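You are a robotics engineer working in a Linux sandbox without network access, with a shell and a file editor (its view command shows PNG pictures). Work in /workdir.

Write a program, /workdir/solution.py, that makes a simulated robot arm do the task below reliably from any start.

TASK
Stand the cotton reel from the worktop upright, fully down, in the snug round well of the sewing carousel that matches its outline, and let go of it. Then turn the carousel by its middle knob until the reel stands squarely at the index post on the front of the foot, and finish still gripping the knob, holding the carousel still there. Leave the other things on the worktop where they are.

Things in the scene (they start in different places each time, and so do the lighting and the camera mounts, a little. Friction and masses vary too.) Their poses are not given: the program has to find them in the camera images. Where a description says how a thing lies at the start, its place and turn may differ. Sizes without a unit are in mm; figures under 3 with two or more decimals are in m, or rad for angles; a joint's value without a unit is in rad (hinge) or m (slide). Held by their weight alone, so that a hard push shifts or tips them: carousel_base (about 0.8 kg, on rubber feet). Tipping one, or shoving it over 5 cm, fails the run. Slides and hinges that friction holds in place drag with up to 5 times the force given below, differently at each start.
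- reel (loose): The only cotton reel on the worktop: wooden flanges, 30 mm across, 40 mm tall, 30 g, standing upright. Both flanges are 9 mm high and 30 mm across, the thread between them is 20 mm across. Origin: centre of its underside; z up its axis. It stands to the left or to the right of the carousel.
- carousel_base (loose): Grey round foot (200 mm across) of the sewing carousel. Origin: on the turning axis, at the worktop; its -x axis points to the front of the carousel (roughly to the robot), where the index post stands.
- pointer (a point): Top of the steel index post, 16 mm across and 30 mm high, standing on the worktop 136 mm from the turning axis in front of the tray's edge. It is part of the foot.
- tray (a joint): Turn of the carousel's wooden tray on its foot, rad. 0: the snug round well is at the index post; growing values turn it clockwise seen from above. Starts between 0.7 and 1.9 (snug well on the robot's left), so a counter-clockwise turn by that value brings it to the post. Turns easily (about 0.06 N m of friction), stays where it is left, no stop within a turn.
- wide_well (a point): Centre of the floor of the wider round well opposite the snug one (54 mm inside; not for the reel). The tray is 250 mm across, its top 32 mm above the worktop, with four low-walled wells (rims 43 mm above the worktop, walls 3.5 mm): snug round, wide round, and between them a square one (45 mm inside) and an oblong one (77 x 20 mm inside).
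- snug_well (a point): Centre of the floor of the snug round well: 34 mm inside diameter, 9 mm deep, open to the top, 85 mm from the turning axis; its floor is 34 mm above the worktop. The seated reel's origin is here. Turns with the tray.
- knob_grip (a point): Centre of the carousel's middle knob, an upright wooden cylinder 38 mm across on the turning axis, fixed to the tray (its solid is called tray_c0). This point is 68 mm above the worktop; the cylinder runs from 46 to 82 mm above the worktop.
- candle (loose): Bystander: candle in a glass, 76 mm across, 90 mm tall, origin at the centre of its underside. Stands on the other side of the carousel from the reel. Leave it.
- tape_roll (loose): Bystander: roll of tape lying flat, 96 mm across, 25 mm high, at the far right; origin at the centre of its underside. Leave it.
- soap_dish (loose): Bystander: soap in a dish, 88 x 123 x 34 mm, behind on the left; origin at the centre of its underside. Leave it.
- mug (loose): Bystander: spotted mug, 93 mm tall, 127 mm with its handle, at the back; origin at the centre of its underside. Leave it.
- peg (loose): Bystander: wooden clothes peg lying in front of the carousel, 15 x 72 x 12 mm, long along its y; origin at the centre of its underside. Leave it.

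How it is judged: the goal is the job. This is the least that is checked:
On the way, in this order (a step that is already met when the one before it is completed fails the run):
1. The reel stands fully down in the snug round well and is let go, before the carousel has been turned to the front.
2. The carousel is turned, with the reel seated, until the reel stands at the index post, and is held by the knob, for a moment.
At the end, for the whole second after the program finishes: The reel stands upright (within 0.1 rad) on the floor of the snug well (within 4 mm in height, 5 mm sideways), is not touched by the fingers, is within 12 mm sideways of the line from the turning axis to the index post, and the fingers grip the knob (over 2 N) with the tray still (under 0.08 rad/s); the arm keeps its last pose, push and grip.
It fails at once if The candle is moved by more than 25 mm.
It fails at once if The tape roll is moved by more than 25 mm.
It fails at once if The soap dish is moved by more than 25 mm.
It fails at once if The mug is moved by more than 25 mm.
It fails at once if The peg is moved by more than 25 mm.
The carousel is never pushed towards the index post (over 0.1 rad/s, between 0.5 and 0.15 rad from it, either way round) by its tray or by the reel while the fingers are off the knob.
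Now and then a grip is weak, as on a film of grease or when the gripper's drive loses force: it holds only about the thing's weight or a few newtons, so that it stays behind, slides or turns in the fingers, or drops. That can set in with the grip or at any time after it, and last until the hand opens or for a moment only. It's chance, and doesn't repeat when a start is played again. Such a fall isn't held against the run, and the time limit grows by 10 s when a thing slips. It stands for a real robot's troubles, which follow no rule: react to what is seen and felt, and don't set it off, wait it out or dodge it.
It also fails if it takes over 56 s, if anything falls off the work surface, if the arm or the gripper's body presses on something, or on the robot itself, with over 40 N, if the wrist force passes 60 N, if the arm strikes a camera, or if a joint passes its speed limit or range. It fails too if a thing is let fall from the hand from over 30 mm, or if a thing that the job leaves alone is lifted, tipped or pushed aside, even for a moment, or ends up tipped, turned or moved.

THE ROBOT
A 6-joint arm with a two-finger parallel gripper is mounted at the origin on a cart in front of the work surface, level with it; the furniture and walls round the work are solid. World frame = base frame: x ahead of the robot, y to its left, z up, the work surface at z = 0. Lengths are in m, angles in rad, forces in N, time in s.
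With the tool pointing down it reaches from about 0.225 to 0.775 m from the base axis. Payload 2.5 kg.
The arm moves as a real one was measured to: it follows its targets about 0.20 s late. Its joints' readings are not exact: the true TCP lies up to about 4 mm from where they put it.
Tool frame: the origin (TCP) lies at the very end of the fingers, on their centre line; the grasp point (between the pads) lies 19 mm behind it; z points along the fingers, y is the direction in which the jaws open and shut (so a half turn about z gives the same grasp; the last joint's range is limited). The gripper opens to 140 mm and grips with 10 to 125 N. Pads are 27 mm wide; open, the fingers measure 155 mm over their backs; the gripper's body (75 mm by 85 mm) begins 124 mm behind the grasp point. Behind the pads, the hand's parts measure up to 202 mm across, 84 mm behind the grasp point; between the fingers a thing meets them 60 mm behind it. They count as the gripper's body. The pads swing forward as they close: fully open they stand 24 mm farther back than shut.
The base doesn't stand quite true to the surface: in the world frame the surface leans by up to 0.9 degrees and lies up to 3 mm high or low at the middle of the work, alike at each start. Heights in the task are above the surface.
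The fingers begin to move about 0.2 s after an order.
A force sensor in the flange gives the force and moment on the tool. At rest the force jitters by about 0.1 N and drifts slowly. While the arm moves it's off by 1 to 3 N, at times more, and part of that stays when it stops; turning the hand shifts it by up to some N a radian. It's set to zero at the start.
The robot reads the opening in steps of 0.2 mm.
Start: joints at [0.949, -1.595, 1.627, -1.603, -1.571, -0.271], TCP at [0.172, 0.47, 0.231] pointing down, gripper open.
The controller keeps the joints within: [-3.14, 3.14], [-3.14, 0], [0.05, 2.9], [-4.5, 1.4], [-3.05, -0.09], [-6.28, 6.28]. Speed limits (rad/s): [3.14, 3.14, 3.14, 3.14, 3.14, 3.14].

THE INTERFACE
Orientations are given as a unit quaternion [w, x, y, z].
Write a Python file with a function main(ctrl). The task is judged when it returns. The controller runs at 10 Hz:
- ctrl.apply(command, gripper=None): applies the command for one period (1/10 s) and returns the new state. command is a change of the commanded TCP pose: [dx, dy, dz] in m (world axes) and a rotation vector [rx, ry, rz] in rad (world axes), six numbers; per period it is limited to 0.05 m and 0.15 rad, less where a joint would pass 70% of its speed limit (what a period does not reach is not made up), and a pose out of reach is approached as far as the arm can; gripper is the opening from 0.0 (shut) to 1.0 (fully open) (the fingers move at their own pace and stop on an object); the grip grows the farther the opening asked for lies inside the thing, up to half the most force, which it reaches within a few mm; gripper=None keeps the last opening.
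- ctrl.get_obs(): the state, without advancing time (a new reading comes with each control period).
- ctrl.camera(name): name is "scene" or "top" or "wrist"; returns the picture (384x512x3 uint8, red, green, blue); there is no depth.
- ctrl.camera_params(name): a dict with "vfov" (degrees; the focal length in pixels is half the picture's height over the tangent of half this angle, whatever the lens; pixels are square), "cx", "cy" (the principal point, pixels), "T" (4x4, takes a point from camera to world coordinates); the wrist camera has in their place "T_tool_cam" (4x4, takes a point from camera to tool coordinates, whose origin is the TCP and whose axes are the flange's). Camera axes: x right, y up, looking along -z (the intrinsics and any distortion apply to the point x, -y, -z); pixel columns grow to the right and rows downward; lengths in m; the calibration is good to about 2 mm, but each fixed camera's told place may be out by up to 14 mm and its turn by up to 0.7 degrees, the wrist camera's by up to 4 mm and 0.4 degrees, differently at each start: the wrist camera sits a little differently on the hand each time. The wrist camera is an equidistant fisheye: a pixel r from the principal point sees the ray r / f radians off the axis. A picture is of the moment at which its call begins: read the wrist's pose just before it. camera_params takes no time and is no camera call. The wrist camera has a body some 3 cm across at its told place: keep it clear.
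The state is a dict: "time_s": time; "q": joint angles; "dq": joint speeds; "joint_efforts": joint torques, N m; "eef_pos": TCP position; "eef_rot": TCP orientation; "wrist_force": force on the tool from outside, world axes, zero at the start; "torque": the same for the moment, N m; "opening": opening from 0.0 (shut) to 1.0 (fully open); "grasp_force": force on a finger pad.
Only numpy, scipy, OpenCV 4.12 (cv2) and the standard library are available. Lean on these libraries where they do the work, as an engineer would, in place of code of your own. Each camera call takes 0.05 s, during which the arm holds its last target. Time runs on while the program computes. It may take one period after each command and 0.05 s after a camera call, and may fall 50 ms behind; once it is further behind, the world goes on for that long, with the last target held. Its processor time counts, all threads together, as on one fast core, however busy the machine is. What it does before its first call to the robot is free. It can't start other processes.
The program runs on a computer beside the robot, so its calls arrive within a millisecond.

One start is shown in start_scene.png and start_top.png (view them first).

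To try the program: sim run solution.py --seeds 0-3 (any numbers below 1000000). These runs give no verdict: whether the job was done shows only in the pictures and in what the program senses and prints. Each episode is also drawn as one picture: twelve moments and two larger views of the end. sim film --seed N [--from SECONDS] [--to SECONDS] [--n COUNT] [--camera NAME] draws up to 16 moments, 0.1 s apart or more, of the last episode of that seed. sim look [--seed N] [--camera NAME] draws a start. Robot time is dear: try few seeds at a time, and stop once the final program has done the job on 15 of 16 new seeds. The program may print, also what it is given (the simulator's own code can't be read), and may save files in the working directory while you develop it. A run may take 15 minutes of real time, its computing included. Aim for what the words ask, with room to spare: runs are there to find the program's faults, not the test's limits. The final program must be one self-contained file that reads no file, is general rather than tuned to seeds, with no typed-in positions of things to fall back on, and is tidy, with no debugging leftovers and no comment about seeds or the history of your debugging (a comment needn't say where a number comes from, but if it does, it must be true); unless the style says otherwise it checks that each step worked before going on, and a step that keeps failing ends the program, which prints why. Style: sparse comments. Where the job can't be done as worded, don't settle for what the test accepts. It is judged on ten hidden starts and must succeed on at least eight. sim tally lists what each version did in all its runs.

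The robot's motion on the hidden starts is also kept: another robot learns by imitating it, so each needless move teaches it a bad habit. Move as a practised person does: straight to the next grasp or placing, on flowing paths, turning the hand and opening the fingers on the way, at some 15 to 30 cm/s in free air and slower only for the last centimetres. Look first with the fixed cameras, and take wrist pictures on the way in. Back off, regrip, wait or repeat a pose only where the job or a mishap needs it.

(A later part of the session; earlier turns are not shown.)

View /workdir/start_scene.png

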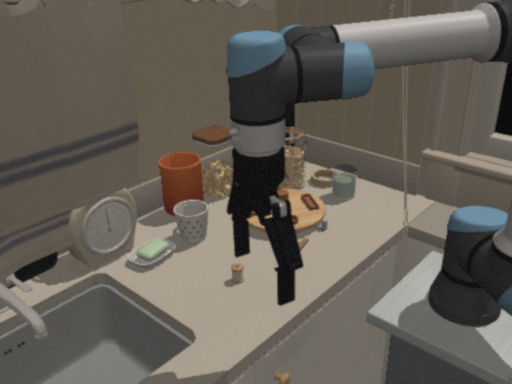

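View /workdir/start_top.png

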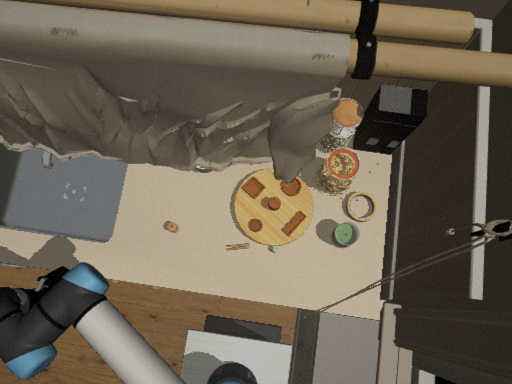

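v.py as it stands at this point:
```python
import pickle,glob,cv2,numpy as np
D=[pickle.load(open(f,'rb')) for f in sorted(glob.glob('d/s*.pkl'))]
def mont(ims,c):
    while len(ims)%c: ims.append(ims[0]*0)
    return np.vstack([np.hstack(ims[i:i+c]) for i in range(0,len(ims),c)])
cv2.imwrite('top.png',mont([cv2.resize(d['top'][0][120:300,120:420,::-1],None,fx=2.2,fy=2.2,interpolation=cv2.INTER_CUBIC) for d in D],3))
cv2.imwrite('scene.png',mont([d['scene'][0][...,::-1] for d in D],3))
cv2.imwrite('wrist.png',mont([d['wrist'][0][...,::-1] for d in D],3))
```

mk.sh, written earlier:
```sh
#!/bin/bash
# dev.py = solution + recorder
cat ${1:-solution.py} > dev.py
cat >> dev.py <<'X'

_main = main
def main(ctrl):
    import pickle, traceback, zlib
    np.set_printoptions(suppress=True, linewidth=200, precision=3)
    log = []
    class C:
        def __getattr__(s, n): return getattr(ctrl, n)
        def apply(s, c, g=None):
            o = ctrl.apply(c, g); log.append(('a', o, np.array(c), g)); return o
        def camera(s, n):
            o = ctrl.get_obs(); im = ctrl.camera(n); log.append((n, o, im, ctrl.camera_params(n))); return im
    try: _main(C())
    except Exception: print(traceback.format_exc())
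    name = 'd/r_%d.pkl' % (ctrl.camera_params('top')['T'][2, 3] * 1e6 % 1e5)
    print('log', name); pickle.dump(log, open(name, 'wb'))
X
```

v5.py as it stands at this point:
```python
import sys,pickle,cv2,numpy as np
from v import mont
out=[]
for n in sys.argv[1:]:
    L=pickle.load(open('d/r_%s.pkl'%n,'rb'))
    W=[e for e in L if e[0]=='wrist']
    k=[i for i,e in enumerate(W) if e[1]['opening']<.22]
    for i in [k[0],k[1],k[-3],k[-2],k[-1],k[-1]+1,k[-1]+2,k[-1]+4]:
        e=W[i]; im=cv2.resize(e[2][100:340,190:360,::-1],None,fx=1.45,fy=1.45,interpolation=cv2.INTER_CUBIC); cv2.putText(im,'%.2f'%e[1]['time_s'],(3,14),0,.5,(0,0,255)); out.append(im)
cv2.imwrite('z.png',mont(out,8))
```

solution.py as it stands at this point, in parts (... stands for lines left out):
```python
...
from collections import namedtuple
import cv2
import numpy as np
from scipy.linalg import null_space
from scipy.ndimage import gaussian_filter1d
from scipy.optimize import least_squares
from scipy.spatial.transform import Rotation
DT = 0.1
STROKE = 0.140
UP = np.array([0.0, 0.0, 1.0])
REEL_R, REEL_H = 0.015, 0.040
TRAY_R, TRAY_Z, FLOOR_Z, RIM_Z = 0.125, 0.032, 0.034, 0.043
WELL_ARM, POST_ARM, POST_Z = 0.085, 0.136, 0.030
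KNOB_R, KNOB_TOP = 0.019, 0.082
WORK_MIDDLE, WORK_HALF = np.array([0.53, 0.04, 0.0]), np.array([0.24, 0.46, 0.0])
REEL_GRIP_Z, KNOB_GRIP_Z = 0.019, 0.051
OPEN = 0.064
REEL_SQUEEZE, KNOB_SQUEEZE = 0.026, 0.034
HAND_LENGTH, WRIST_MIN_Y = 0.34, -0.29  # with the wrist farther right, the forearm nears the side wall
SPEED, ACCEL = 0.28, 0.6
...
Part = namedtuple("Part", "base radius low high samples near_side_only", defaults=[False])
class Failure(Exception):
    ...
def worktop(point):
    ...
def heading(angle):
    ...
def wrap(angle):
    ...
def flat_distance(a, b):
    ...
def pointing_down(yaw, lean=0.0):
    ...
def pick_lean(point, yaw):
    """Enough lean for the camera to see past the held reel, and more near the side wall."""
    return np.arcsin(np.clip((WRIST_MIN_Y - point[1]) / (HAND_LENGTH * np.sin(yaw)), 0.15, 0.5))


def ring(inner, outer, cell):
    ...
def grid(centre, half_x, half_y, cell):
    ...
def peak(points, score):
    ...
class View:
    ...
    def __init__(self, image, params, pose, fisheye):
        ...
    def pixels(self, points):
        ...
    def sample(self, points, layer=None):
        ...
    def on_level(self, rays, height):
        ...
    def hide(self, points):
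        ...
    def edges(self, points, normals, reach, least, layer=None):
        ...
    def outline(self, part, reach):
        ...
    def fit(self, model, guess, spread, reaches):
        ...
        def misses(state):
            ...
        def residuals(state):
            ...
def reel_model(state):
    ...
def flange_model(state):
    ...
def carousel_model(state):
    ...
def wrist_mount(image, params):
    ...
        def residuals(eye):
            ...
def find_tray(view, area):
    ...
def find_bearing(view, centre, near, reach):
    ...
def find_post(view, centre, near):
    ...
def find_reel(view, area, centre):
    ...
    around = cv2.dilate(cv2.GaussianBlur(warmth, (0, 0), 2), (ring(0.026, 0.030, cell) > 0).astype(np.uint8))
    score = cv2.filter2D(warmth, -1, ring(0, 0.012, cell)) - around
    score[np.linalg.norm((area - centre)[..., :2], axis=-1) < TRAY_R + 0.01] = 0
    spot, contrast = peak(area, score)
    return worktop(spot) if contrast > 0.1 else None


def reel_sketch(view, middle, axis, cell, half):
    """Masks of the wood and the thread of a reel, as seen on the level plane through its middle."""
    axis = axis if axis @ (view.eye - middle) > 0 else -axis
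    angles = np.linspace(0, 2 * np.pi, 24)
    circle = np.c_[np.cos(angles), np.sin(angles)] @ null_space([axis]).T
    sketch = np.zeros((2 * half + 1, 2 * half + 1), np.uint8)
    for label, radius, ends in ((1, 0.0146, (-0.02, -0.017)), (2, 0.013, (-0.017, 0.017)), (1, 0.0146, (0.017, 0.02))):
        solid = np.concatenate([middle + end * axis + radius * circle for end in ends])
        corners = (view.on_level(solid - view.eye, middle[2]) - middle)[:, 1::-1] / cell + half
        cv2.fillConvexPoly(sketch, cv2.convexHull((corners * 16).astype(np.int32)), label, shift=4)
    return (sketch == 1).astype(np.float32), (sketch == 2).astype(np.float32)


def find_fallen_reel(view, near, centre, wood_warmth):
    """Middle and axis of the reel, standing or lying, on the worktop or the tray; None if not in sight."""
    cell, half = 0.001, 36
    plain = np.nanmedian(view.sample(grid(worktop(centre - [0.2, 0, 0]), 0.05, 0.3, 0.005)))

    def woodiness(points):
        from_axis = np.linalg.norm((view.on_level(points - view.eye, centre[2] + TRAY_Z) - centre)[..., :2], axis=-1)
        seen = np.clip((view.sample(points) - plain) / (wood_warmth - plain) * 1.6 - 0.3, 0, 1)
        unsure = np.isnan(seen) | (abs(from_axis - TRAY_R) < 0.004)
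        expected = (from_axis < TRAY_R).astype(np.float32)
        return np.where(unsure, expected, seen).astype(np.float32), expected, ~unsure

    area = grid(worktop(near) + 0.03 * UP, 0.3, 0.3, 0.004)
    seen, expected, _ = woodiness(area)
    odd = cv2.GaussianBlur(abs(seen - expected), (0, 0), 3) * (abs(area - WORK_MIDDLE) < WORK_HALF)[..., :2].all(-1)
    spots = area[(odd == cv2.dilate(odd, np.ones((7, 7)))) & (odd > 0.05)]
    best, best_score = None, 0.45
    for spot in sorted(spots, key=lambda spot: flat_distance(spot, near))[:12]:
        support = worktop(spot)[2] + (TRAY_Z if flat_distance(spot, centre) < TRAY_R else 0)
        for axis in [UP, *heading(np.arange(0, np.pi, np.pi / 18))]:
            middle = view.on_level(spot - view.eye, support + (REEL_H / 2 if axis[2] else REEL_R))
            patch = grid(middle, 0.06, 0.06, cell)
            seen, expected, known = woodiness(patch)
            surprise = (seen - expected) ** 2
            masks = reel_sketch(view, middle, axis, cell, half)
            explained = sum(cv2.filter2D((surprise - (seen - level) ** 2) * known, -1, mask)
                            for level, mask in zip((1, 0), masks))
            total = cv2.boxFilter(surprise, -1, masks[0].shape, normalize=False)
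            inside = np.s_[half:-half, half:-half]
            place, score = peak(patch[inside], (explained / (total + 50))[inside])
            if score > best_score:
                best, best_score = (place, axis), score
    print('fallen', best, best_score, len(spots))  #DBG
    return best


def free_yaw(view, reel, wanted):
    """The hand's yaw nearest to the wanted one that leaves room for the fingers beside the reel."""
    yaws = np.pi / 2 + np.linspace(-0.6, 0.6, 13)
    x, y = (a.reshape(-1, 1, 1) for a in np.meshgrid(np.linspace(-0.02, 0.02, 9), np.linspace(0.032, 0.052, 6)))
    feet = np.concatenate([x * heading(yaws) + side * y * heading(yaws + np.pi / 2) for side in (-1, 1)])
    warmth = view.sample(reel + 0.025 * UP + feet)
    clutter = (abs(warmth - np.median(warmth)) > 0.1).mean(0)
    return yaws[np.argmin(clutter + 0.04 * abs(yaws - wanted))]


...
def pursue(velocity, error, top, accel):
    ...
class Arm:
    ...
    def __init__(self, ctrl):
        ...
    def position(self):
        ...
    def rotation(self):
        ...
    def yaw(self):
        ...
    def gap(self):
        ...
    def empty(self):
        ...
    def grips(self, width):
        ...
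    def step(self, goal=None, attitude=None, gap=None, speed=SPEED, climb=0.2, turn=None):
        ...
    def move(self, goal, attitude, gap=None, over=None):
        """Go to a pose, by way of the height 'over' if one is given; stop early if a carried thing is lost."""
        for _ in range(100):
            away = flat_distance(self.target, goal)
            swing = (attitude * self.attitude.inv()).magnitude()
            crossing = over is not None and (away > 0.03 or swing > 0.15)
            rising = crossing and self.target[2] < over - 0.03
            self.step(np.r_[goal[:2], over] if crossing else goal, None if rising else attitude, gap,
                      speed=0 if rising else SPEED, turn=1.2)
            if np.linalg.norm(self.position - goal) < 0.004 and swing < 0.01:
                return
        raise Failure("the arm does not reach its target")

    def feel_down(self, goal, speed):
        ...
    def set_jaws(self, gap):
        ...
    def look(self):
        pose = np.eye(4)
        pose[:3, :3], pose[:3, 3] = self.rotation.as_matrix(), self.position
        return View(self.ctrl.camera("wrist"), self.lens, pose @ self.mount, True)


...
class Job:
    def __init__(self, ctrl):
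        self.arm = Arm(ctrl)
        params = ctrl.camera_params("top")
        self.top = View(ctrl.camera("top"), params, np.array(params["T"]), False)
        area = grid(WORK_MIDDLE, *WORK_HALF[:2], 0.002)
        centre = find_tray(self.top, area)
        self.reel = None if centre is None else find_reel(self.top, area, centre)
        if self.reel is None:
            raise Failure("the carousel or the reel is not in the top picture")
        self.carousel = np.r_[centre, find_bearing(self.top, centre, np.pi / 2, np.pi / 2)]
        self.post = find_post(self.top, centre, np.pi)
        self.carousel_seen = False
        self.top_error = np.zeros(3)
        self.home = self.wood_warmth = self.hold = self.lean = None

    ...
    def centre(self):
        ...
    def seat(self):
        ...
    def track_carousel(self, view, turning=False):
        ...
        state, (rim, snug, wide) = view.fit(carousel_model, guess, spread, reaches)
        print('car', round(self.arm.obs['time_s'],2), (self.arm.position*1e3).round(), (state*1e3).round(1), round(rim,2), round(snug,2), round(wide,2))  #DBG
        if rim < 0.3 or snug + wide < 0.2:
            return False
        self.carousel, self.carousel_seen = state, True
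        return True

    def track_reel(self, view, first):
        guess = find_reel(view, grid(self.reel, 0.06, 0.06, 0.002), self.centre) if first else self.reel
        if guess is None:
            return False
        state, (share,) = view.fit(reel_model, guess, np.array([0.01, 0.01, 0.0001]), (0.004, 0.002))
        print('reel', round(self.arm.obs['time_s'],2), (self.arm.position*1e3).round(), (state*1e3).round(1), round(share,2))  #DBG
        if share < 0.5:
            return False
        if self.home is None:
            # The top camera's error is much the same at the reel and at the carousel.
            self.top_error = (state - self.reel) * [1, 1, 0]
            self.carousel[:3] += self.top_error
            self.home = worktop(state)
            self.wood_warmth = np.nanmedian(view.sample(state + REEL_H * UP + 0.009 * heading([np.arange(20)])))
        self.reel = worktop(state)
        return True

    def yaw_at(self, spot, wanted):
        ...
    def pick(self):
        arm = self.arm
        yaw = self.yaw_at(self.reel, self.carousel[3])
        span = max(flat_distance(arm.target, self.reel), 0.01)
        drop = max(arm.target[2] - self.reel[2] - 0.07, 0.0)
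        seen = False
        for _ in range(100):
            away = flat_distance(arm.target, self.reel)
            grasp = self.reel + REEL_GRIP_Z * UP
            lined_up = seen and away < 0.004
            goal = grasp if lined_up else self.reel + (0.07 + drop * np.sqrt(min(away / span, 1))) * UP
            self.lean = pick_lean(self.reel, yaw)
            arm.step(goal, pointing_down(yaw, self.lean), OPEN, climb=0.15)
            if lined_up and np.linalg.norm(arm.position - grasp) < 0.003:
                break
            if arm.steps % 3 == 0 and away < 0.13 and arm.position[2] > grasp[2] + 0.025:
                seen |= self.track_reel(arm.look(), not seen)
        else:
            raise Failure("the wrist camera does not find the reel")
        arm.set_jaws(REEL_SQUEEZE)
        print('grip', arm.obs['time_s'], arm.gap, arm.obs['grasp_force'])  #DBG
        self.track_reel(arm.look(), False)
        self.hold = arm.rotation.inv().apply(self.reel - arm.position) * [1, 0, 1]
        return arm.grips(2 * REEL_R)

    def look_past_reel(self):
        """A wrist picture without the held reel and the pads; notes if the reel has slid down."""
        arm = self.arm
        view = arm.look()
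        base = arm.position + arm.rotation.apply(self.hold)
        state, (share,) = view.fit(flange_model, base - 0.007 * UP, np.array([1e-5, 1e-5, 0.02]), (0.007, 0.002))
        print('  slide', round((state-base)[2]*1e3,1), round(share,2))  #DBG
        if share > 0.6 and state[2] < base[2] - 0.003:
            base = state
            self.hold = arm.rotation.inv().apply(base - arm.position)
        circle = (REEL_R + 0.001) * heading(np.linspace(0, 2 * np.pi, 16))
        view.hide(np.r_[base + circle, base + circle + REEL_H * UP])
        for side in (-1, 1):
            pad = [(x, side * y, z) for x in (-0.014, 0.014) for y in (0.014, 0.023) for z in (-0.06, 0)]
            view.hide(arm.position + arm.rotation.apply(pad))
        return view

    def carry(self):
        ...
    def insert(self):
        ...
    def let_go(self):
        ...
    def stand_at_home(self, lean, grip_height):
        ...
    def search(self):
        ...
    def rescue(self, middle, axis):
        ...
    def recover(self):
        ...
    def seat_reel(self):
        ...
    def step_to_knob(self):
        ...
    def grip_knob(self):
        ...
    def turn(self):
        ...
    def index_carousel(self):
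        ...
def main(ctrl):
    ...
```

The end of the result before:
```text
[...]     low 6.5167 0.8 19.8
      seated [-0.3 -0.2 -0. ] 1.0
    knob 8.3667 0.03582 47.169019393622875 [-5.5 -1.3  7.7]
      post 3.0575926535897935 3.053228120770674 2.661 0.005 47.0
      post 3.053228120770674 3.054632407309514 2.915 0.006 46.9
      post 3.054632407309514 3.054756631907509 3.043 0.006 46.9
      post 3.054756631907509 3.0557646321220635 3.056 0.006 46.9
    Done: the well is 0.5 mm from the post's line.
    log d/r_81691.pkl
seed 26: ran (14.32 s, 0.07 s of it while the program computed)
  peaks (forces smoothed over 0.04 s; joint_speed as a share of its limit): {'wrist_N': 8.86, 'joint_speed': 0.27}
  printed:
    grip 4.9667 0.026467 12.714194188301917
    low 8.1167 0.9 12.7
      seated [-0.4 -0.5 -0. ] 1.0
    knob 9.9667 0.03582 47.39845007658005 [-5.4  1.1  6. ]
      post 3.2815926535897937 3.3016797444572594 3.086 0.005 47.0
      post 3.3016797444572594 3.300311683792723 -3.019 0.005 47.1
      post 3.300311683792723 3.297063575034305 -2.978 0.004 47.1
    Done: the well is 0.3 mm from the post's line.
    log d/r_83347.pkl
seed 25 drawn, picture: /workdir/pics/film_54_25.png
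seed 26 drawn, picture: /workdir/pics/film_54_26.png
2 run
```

```bash
cd /workdir; cat > inj.sh <<'E'
#!/bin/bash
# inj.sh MODE PARAM : dev.py with one injected mishap
./mk.sh
cat >> dev.py <<X

_main2 = main
def main(ctrl):
    MODE, P = '$1', $2
    st = dict(on=False, done=False, n=0, p0=None)
    class C:
        def __getattr__(s, n): return getattr(ctrl, n)
        def apply(s, c, g=None):
            o = ctrl.get_obs(); gap = o['opening'] * .14
            if g is not None and g > .3 and st['on']: st['on'] = False; st['done'] = True
            if not st['done'] and not st['on'] and o['grasp_force'] > 5:
                if st['p0'] is None: st['p0'] = o['eef_pos'].copy()
                moved = np.linalg.norm(o['eef_pos'][:2] - st['p0'][:2])
                if MODE == 'behind' and gap < .03: st['n'] += 1; st['on'] = st['n'] > 1
                if MODE == 'drop' and gap < .03 and moved > P: st['on'] = True
                if MODE == 'knob' and gap > .034: st['n'] += 1; st['on'] = st['n'] > P
                if st['on']: print('INJECT', o['time_s'], o['eef_pos'])
            if st['on']: g = (.042 if MODE == 'knob' else .033) / .14
            return ctrl.apply(c, g)
    _main2(C())
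X
E
chmod +x inj.sh; F='^ *(car|reel|slide|post)'
./inj.sh behind 0; sim run dev.py --seeds 13 | grep -vE "$F"
./inj.sh knob 5; sim run dev.py --seeds 14 | grep -vE "$F"
./inj.sh drop 0.03; sim run dev.py --seeds 15-16 | grep -vE "$F|WEAK"
```

```text
seed 13: ran (15.69 s, 1.14 s of it while the program computed)
  peaks (forces smoothed over 0.04 s; joint_speed as a share of its limit): {'wrist_N': 13.4, 'joint_speed': 0.31}
  printed:
    grip 3.65 0.026666000000000002 18.6477494740393
    INJECT 3.7 [0.566 0.365 0.023]
    WEAK 4.0 33.0 0.0
    WEAK 4.1 33.0 0.0
    The reel has not reached the floor of the well; fetching it again.
    fallen (array([0.536, 0.169, 0.051]), array([0.94 , 0.342, 0.   ])) 0.7002573 7
    fallen (array([0.567, 0.366, 0.024]), array([0., 0., 1.])) 0.7174383 7
    grip 7.6917 0.026666000000000002 18.813585699390387
    low 10.6417 0.7 18.7
      seated [-0.4  0.4 -0. ] 1.0
    knob 12.4917 0.03582 47.29794569313526 [-5.1 -4.4  7.4]
    Done: the well is 0.2 mm from the post's line.
    log d/r_77969.pkl
seed 13 drawn, picture: /workdir/pics/film_55_13.png
1 run
seed 14: ran (16.9 s, 0.05 s of it while the program computed)
  peaks (forces smoothed over 0.04 s; joint_speed as a share of its limit): {'wrist_N': 12.06, 'joint_speed': 0.29}
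  printed:
    grip 4.45 0.026865 21.879878323083233
    low 7.8 0.3 21.9
      seated [ 0.   0.4 -0. ] 1.0
    knob 9.65 0.03582 47.36058443784714 [-7.  -0.4  8. ]
    INJECT 10.1 [0.582 0.042 0.056]
    The grip on the knob is weak; taking it again.
    knob 13.1 0.03582 47.19597727060318 [-5.8 -1.   7.2]
    Done: the well is 0.2 mm from the post's line.
    log d/r_66793.pkl
seed 14 drawn, picture: /workdir/pics/film_56_14.png
1 run
seed 15: ran (19.21 s, 1.01 s of it while the program computed)
  peaks (forces smoothed over 0.04 s; joint_speed as a share of its limit): {'wrist_N': 3.4, 'joint_speed': 0.3}
  printed:
    grip 3.075 0.026865 20.747135204728693
    INJECT 3.825 [0.383 0.294 0.097]
    The reel has not reached the floor of the well; fetching it again.
    fallen (array([0.478, 0.292, 0.023]), array([0., 0., 1.])) 0.83078676 13
    Stopped: the wrist camera does not find the reel
    log d/r_67983.pkl
seed 16: ran (15.73 s, 2.68 s of it while the program computed)
  peaks (forces smoothed over 0.04 s; joint_speed as a share of its limit): {'wrist_N': 2.79, 'joint_speed': 0.28}
  printed:
    grip 4.5667 0.026666000000000002 16.890212613798212
    INJECT 5.3167 [ 0.476 -0.142  0.099]
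    The reel has not reached the floor of the well; fetching it again.
    fallen None 0.45 7
    fallen None 0.45 10
    fallen None 0.45 5
    fallen None 0.45 11
    Stopped: the reel is lost and not in sight
    log d/r_98017.pkl
seed 15 drawn, picture: /workdir/pics/film_58_15.png
seed 16 drawn, picture: /workdir/pics/film_58_16.png
2 run
```

```bash
cd /workdir; cat > v6.py <<'E'
import sys,pickle,cv2,numpy as np
from v import mont
out=[]
for a in sys.argv[1:]:
    n,t0,t1,k=a.split(':'); L=pickle.load(open('d/r_%s.pkl'%n,'rb'))
    for e in [e for e in L if e[0]=='wrist' and float(t0)<=e[1]['time_s']<=float(t1)][:int(k)]:
        im=e[2][...,::-1].copy(); cv2.putText(im,'%s %.2f'%(n,e[1]['time_s']),(3,14),0,.5,(0,0,255)); out.append(im)
cv2.imwrite('z.png',mont(out,4))
E
python3 v6.py 77969:4.2:7:3 67983:4.2:20:4 98017:6:20:4
```

View /workdir/z.png

View /workdir/pics/film_58_16.png

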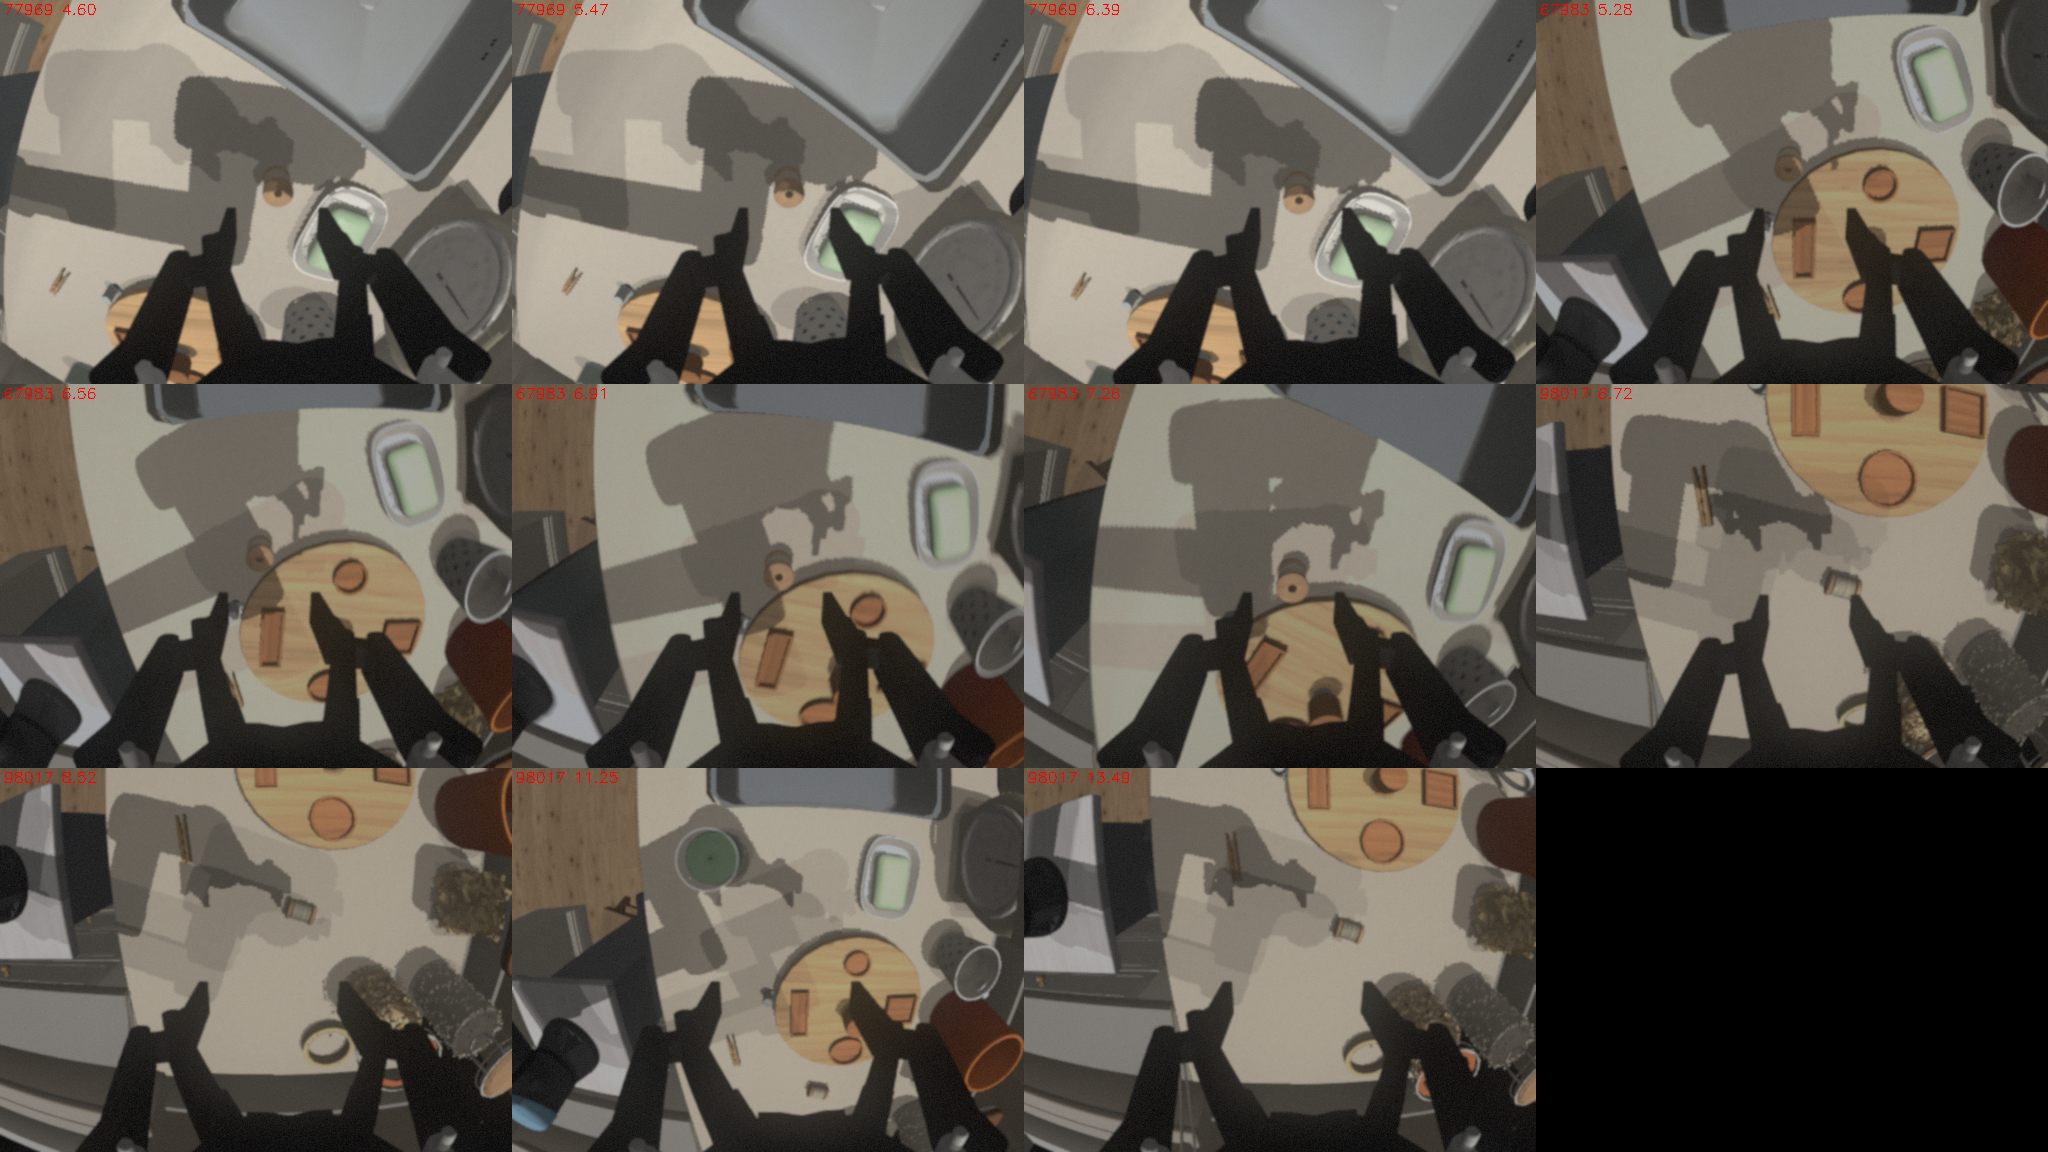

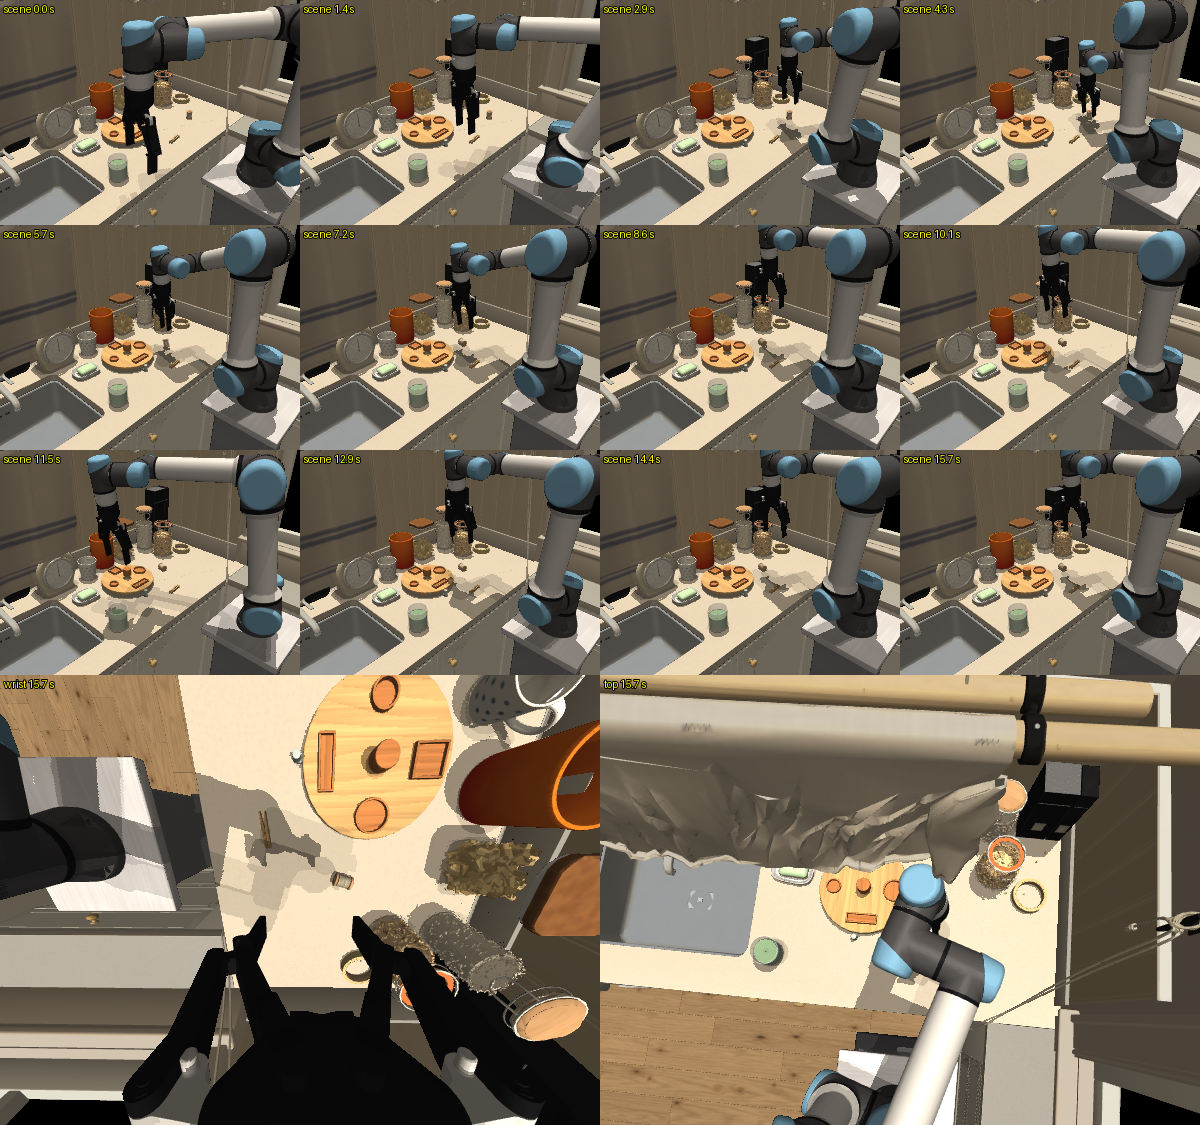

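```bash
cd /workdir; python3 - <<'E'
s=open('solution.py').read()
def rep(a,b):
    global s
    assert s.count(a)==1,(a,s.count(a)); s=s.replace(a,b)
rep('''        return View(self.ctrl.camera("wrist"), self.lens, pose @ self.mount, True)
''','''        view = View(self.ctrl.camera("wrist"), self.lens, pose @ self.mount, True)
        pad = self.gap / 2
        finger = [(0.014, pad, 0.0), (0.014, pad + 0.009, 0.0), (0.02, pad + 0.04, -0.075), (0.015, pad, -0.07),
                  (0.025, pad + 0.055, -0.11), (0.035, 0.008, -0.14), (0.035, 0.07, -0.15)]
        for side in (-1, 1):
            corners = np.concatenate([np.array(finger) * [x, side, 1] for x in (-1, 1)])
            view.hide(self.position + self.rotation.apply(corners))
        return view
''')
rep('''        for side in (-1, 1):
            pad = [(x, side * y, z) for x in (-0.014, 0.014) for y in (0.014, 0.023) for z in (-0.06, 0)]
            view.hide(arm.position + arm.rotation.apply(pad))
''','')
rep("without the held reel and the pads;","with the held reel blanked out;")
rep("seen |= self.track_reel(arm.look(), not seen)","self.track_reel(arm.look())")
rep('''        seen = False
        for _ in range(100):
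            away = flat_distance(arm.target, self.reel)''','''        for _ in range(100):
            away = flat_distance(arm.target, self.reel)''')
rep('''            lined_up = seen and away < 0.004''','''            lined_up = self.home is not None and away < 0.004''')
rep("self.track_reel(arm.look(), False)","self.track_reel(arm.look())")
rep('''view, first):
        guess = find_reel(view, grid(self.reel, 0.06, 0.06, 0.002), self.centre) if first else self.reel
        if guess is None:
            return False
''','''view):
        first = self.home is None
        guess = find_reel(view, grid(self.reel, 0.06, 0.06, 0.002), self.centre) if first else self.reel
        if guess is None:
            return
''')
rep('''        if share < 0.5:
            return False
        if self.home is None:''','''        if share < 0.45:
            return
        if first:''')
rep('''        self.reel = worktop(state)
        return True
''','''        self.reel = worktop(state)
''')
rep("    yaws = np.pi / 2 + np.linspace(-0.6, 0.6, 13)\n","    yaws = np.pi / 2 + np.arange(-0.6, 0.65 if reel[1] < -0.2 else 2.0, 0.1)\n")
rep("(HAND_LENGTH * np.sin(yaw))","(HAND_LENGTH * max(np.sin(yaw), 0.5))")
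a=s.index('def reel_sketch'); b=s.index('def free_yaw')
s=s[:a]+'''def reel_sketch(view, middle, axis, cell, half):
    """Soft masks of the wood and the thread of a reel, as seen on the level plane through its middle."""
    axis = axis if axis @ (view.eye - middle) > 0 else -axis
    angles = np.linspace(0, 2 * np.pi, 24)
    circle = np.c_[np.cos(angles), np.sin(angles)] @ null_space([axis]).T
    sketch = np.zeros((2 * half + 1, 2 * half + 1), np.uint8)
    for label, radius, ends in ((1, 0.0146, (-0.02, -0.017)), (2, 0.013, (-0.017, 0.017)), (1, 0.0146, (0.017, 0.02))):
        solid = np.concatenate([middle + end * axis + radius * circle for end in ends])
        corners = (view.on_level(solid - view.eye, middle[2]) - middle)[:, 1::-1] / cell + half
        cv2.fillConvexPoly(sketch, cv2.convexHull((corners * 16).astype(np.int32)), label, shift=4)
    return [cv2.GaussianBlur((sketch == label).astype(np.float32), (0, 0), 1.5) for label in (1, 2)]


def find_fallen_reel(view, near, centre, wood_warmth):
    """Middle and axis of the reel, standing or lying; its flanges show on the worktop, its thread on the tray."""
    cell, half = 0.001, 34
    plain = np.nanmedian(view.sample(grid(worktop(centre - [0.2, 0, 0]), 0.05, 0.3, 0.005)))

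    def oddness(points):
        from_axis = np.linalg.norm((view.on_level(points - view.eye, centre[2] + TRAY_Z) - centre)[..., :2], axis=-1)
        wood = np.clip((view.sample(points) - plain) / (wood_warmth - plain) * 1.3 - 0.15, 0, 1)
        known = np.isfinite(wood) & (abs(from_axis - TRAY_R) > 0.005)
        on_tray = from_axis < TRAY_R
        odd = np.where(known, np.where(on_tray, 1 - wood, wood), 0)
        return odd.astype(np.float32), [(known & zone).astype(np.float32) for zone in (~on_tray, on_tray)]

    area = grid(worktop(near) + 0.03 * UP, 0.3, 0.3, 0.002)
    odd = cv2.GaussianBlur(oddness(area)[0], (0, 0), 7) * (abs(area - WORK_MIDDLE) < WORK_HALF)[..., :2].all(-1)
    spots = area[(odd == cv2.dilate(odd, np.ones((15, 15)))) & (odd > 0.025)]
    best, best_score = None, 0.72
    for spot in sorted(spots, key=lambda spot: flat_distance(spot, near))[:8]:
        support = worktop(spot)[2] + (TRAY_Z if flat_distance(spot, centre) < TRAY_R else 0)
        top = 0  #DBG
        for height, axes in ((REEL_H / 2, [UP]), (REEL_R, heading(np.arange(0, np.pi, np.pi / 18)))):
            middle = view.on_level(spot - view.eye, support + height)
            patch = grid(middle, 0.056, 0.056, cell)
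            odd, zones = oddness(patch)
            total = cv2.matchTemplate(odd ** 2, np.ones((2 * half + 1,) * 2, np.float32), cv2.TM_CCORR)
            for axis in axes:
                pairs = list(zip(zones, reel_sketch(view, middle, axis, cell, half)))
                shared = sum(cv2.matchTemplate(odd * zone, mask, cv2.TM_CCORR) for zone, mask in pairs)
                drawn = sum(cv2.matchTemplate(zone, mask ** 2, cv2.TM_CCORR) for zone, mask in pairs)
                place, score = peak(patch[half:-half, half:-half], shared / np.sqrt((total + 5) * (drawn + 10)))
                top = max(top, score)  #DBG
                if score > best_score:
                    best, best_score = (place, axis), score
        print('   spot', spot[:2].round(3), round(float(top),2))  #DBG
    print('fallen', best, best_score, len(spots))  #DBG
    return best


'''+s[b:]
open('solution.py','w').write(s)
E
cat > t8.py <<'E'
import sys,pickle,time,cv2,numpy as np
from v import mont
from solution import *
np.set_printoptions(suppress=True,precision=3)
class Fake:
    def __init__(s,L): s.L=L; s.e=L[0]
    def get_obs(s): return s.e[1]
    def camera(s,n): return (s.e if n=='wrist' else s.L[1])[2]
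    def camera_params(s,n): return s.L[n=='top'][3]
out=[]
for a in sys.argv[1:]:
    n,t0,t1,k=a.split(':'); L=pickle.load(open('d/r_%s.pkl'%n,'rb')); c=Fake(L); j=Job(c)
    W=[e for e in L if e[0]=='wrist']
    for e in W[1:4]: c.e=e; j.arm.obs=e[1]; j.track_reel(j.arm.look())
    for e in [e for e in W if float(t0)<=e[1]['time_s']<=float(t1)][:int(k)]:
        c.e=e; j.arm.obs=e[1]; v=j.arm.look(); print(n,e[1]['time_s']); j.track_carousel(v,True); t=time.process_time()
        f=find_fallen_reel(v,j.arm.position,j.centre,j.wood_warmth); print('   t',round(time.process_time()-t,2))
        im=e[2][...,::-1].copy(); im[np.isnan(v.warmth),0]=140
        if f: cv2.line(im,*[tuple(v.pixels(f[0]+s*.02*f[1]).round().astype(int)) for s in(-1,1)],(0,0,255))
        out.append(im)
cv2.imwrite('z.png',mont(out,4))
E
python3 t8.py 77969:4.2:7:2 67983:4.2:20:4 98017:6:20:4 64764:3.4:3.9:1 64764:9.3:9.4:1
```

View /workdir/z.png

```text
reel 2.0 [552. 377. 132.] [566.3 366.2   3.8] 1.0
reel 2.35 [571. 368. 101.] [566.  365.7   3.8] 1.0
77969 4.6
car 4.6 [566. 360.  93.] [ 604.3   72.2    4.9 1675. ] 0.0 0.0 0.0
   spot [0.568 0.362] 0.96
   spot [0.292 0.374] 0.72
   spot [0.396 0.06 ] 0.8
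fallen (array([0.567, 0.365, 0.024]), array([0., 0., 1.])) 0.9550502 3
   t 0.19
77969 5.475
car 5.47 [566. 362.  94.] [ 604.3   72.2    4.9 1675. ] 0.0 0.0 0.0
   spot [0.568 0.362] 0.96
   spot [0.292 0.374] 0.69
   spot [0.396 0.062] 0.8
fallen (array([0.567, 0.366, 0.024]), array([0., 0., 1.])) 0.95905495 3
   t 0.19
reel 1.43 [322. 315. 146.] [340.  297.2   2.3] 1.0
reel 1.77 [339. 299. 102.] [339.4 298.4   2.3] 1.0
67983 5.275
car 5.28 [491. 277. 134.] [ 565.8  175.3    3.4 1433.3] 0.51 0.62 0.0
   spot [0.477 0.291] 0.97
   spot [0.291 0.361] 0.59
   spot [0.745 0.351] 0.46
   spot [0.291 0.487] 0.6
   spot [0.743 0.451] 0.48
   spot [0.769 0.139] 0.83
fallen (array([0.478, 0.293, 0.023]), array([0., 0., 1.])) 0.9694473 6
   t 0.37
67983 6.5583
car 6.56 [484. 285. 130.] [ 565.9  176.3    3.1 1438.5] 0.52 0.62 0.0
   spot [0.478 0.293] 0.97
   spot [0.29  0.369] 0.58
   spot [0.29  0.425] 0.58
   spot [0.768 0.151] 0.91
   spot [0.748 0.467] 0.37
fallen (array([0.478, 0.293, 0.023]), array([0., 0., 1.])) 0.9707519 5
   t 0.31
67983 6.9083
car 6.91 [479. 292.  97.] [ 566.   177.3    2.7 1355.3] 0.26 0.05 0.0
   spot [0.479 0.292] 0.96
   spot [0.291 0.376] 0.59
   spot [0.519 0.038] 0.79
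fallen (array([0.478, 0.293, 0.023]), array([0., 0., 1.])) 0.96326035 3
   t 0.18
67983 7.2583
car 7.26 [478. 292.  75.] [ 565.4  177.5    2.9 1347.1] 0.04 0.0 0.12
   spot [0.478 0.29 ] 0.95
   spot [0.564 0.176] 0.7
   spot [0.292 0.374] 0.66
fallen (array([0.478, 0.292, 0.023]), array([0., 0., 1.])) 0.9536228 3
   t 0.18
reel 2.92 [ 426. -131.  131.] [ 463.1 -182.6    4.3] 0.71
reel 3.27 [ 454. -176.  104.] [ 462.5 -182.7    4.3] 1.0
98017 6.7167
car 6.72 [508. -39. 134.] [ 589.1  142.9    5.8 1598.2] 0.57 0.0 0.98
   spot [ 0.538 -0.063] 0.79
   spot [0.396 0.031] 0.66
   spot [ 0.768 -0.029] 0.68
   spot [ 0.572 -0.313] 0.82
   spot [0.29  0.141] 0.68
   spot [0.768 0.103] 0.67
fallen (array([ 0.597, -0.324,  0.02 ]), array([1., 0., 0.])) 0.82371414 6
   t 0.36
98017 8.5167
car 8.52 [508. -89. 224.] [ 589.1  142.9    6.4 1599.2] 0.48 0.0 0.94
   spot [ 0.542 -0.067] 0.7
   spot [0.396 0.027] 0.62
   spot [ 0.69  -0.179] 0.76
   spot [ 0.586 -0.289] 0.75
   spot [ 0.584 -0.329] 0.83
   spot [ 0.77  -0.031] 0.65
   spot [0.292 0.117] 0.68
   spot [0.77  0.099] 0.63
fallen (array([ 0.578, -0.364,  0.021]), array([0.643, 0.766, 0.   ])) 0.82847327 8
   t 0.46
98017 11.25
car 11.25 [471. 285. 223.] [ 588.9  142.9    5.8 1589.6] 0.41 0.39 0.0
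   spot [0.291 0.375] 0.57
   spot [0.291 0.467] 0.54
   spot [0.769 0.155] 0.88
fallen (array([0.771, 0.159, 0.026]), array([0., 0., 1.])) 0.8848754 3
   t 0.19
98017 13.4917
car 13.49 [471. -61. 224.] [ 589.1  142.8    6.3 1607.3] 0.55 0.0 0.85
   spot [ 0.541 -0.067] 0.69
   spot [0.393 0.031] 0.6
   spot [ 0.695 -0.171] 0.82
   spot [0.291 0.125] 0.65
   spot [ 0.769 -0.025] 0.67
   spot [0.769 0.101] 0.64
fallen (array([ 0.698, -0.197,  0.021]), array([0., 1., 0.])) 0.8249195 6
   t 0.36
reel 3.15 [ 466. -205.  143.] [ 503.1 -262.7    4.8] 0.04
reel 3.5 [ 501. -283.  128.] [ 534.  -352.4    5.2] 0.77
reel 3.85 [ 527. -338.  105.] [ 533.4 -352.5    5.2] 1.0
64764 3.5
car 3.5 [ 501. -283.  128.] [ 566.4   -9.8    4.5 1885. ] 0.31 0.0 0.0
   spot [ 0.537 -0.279] 0.68
   spot [ 0.535 -0.357] 0.96
   spot [ 0.723 -0.263] 0.6
   spot [ 0.719 -0.219] 0.61
   spot [ 0.649 -0.105] 0.48
   spot [ 0.291 -0.171] 0.75
   spot [ 0.769 -0.271] 0.57
   spot [ 0.769 -0.065] 0.8
fallen (array([ 0.534, -0.352,  0.025]), array([0., 0., 1.])) 0.95607597 8
   t 0.47
reel 3.15 [ 466. -205.  143.] [ 503.1 -262.7    4.8] 0.04
reel 3.5 [ 501. -283.  128.] [ 534.  -352.4    5.2] 0.77
reel 3.85 [ 527. -338.  105.] [ 533.4 -352.5    5.2] 1.0
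64764 9.35
car 9.35 [513.  41.  56.] [ 567.1   -9.3    4.1 2387.3] 0.24 0.42 0.06
   spot [0.505 0.049] 0.93
   spot [0.489 0.085] 0.52
   spot [ 0.563 -0.007] 0.56
   spot [ 0.387 -0.027] 0.6
   spot [0.769 0.153] 0.95
   spot [ 0.485 -0.259] 0.85
fallen (array([0.782, 0.144, 0.026]), array([0., 0., 1.])) 0.9467862 6
   t 0.36
/workdir/solution.py:217: RuntimeWarning: All-NaN slice encountered
  tray = np.nanmedian(view.sample(centre + TRAY_Z * UP + 0.05 * heading([np.linspace(0, 2 * np.pi, 90)])))
```

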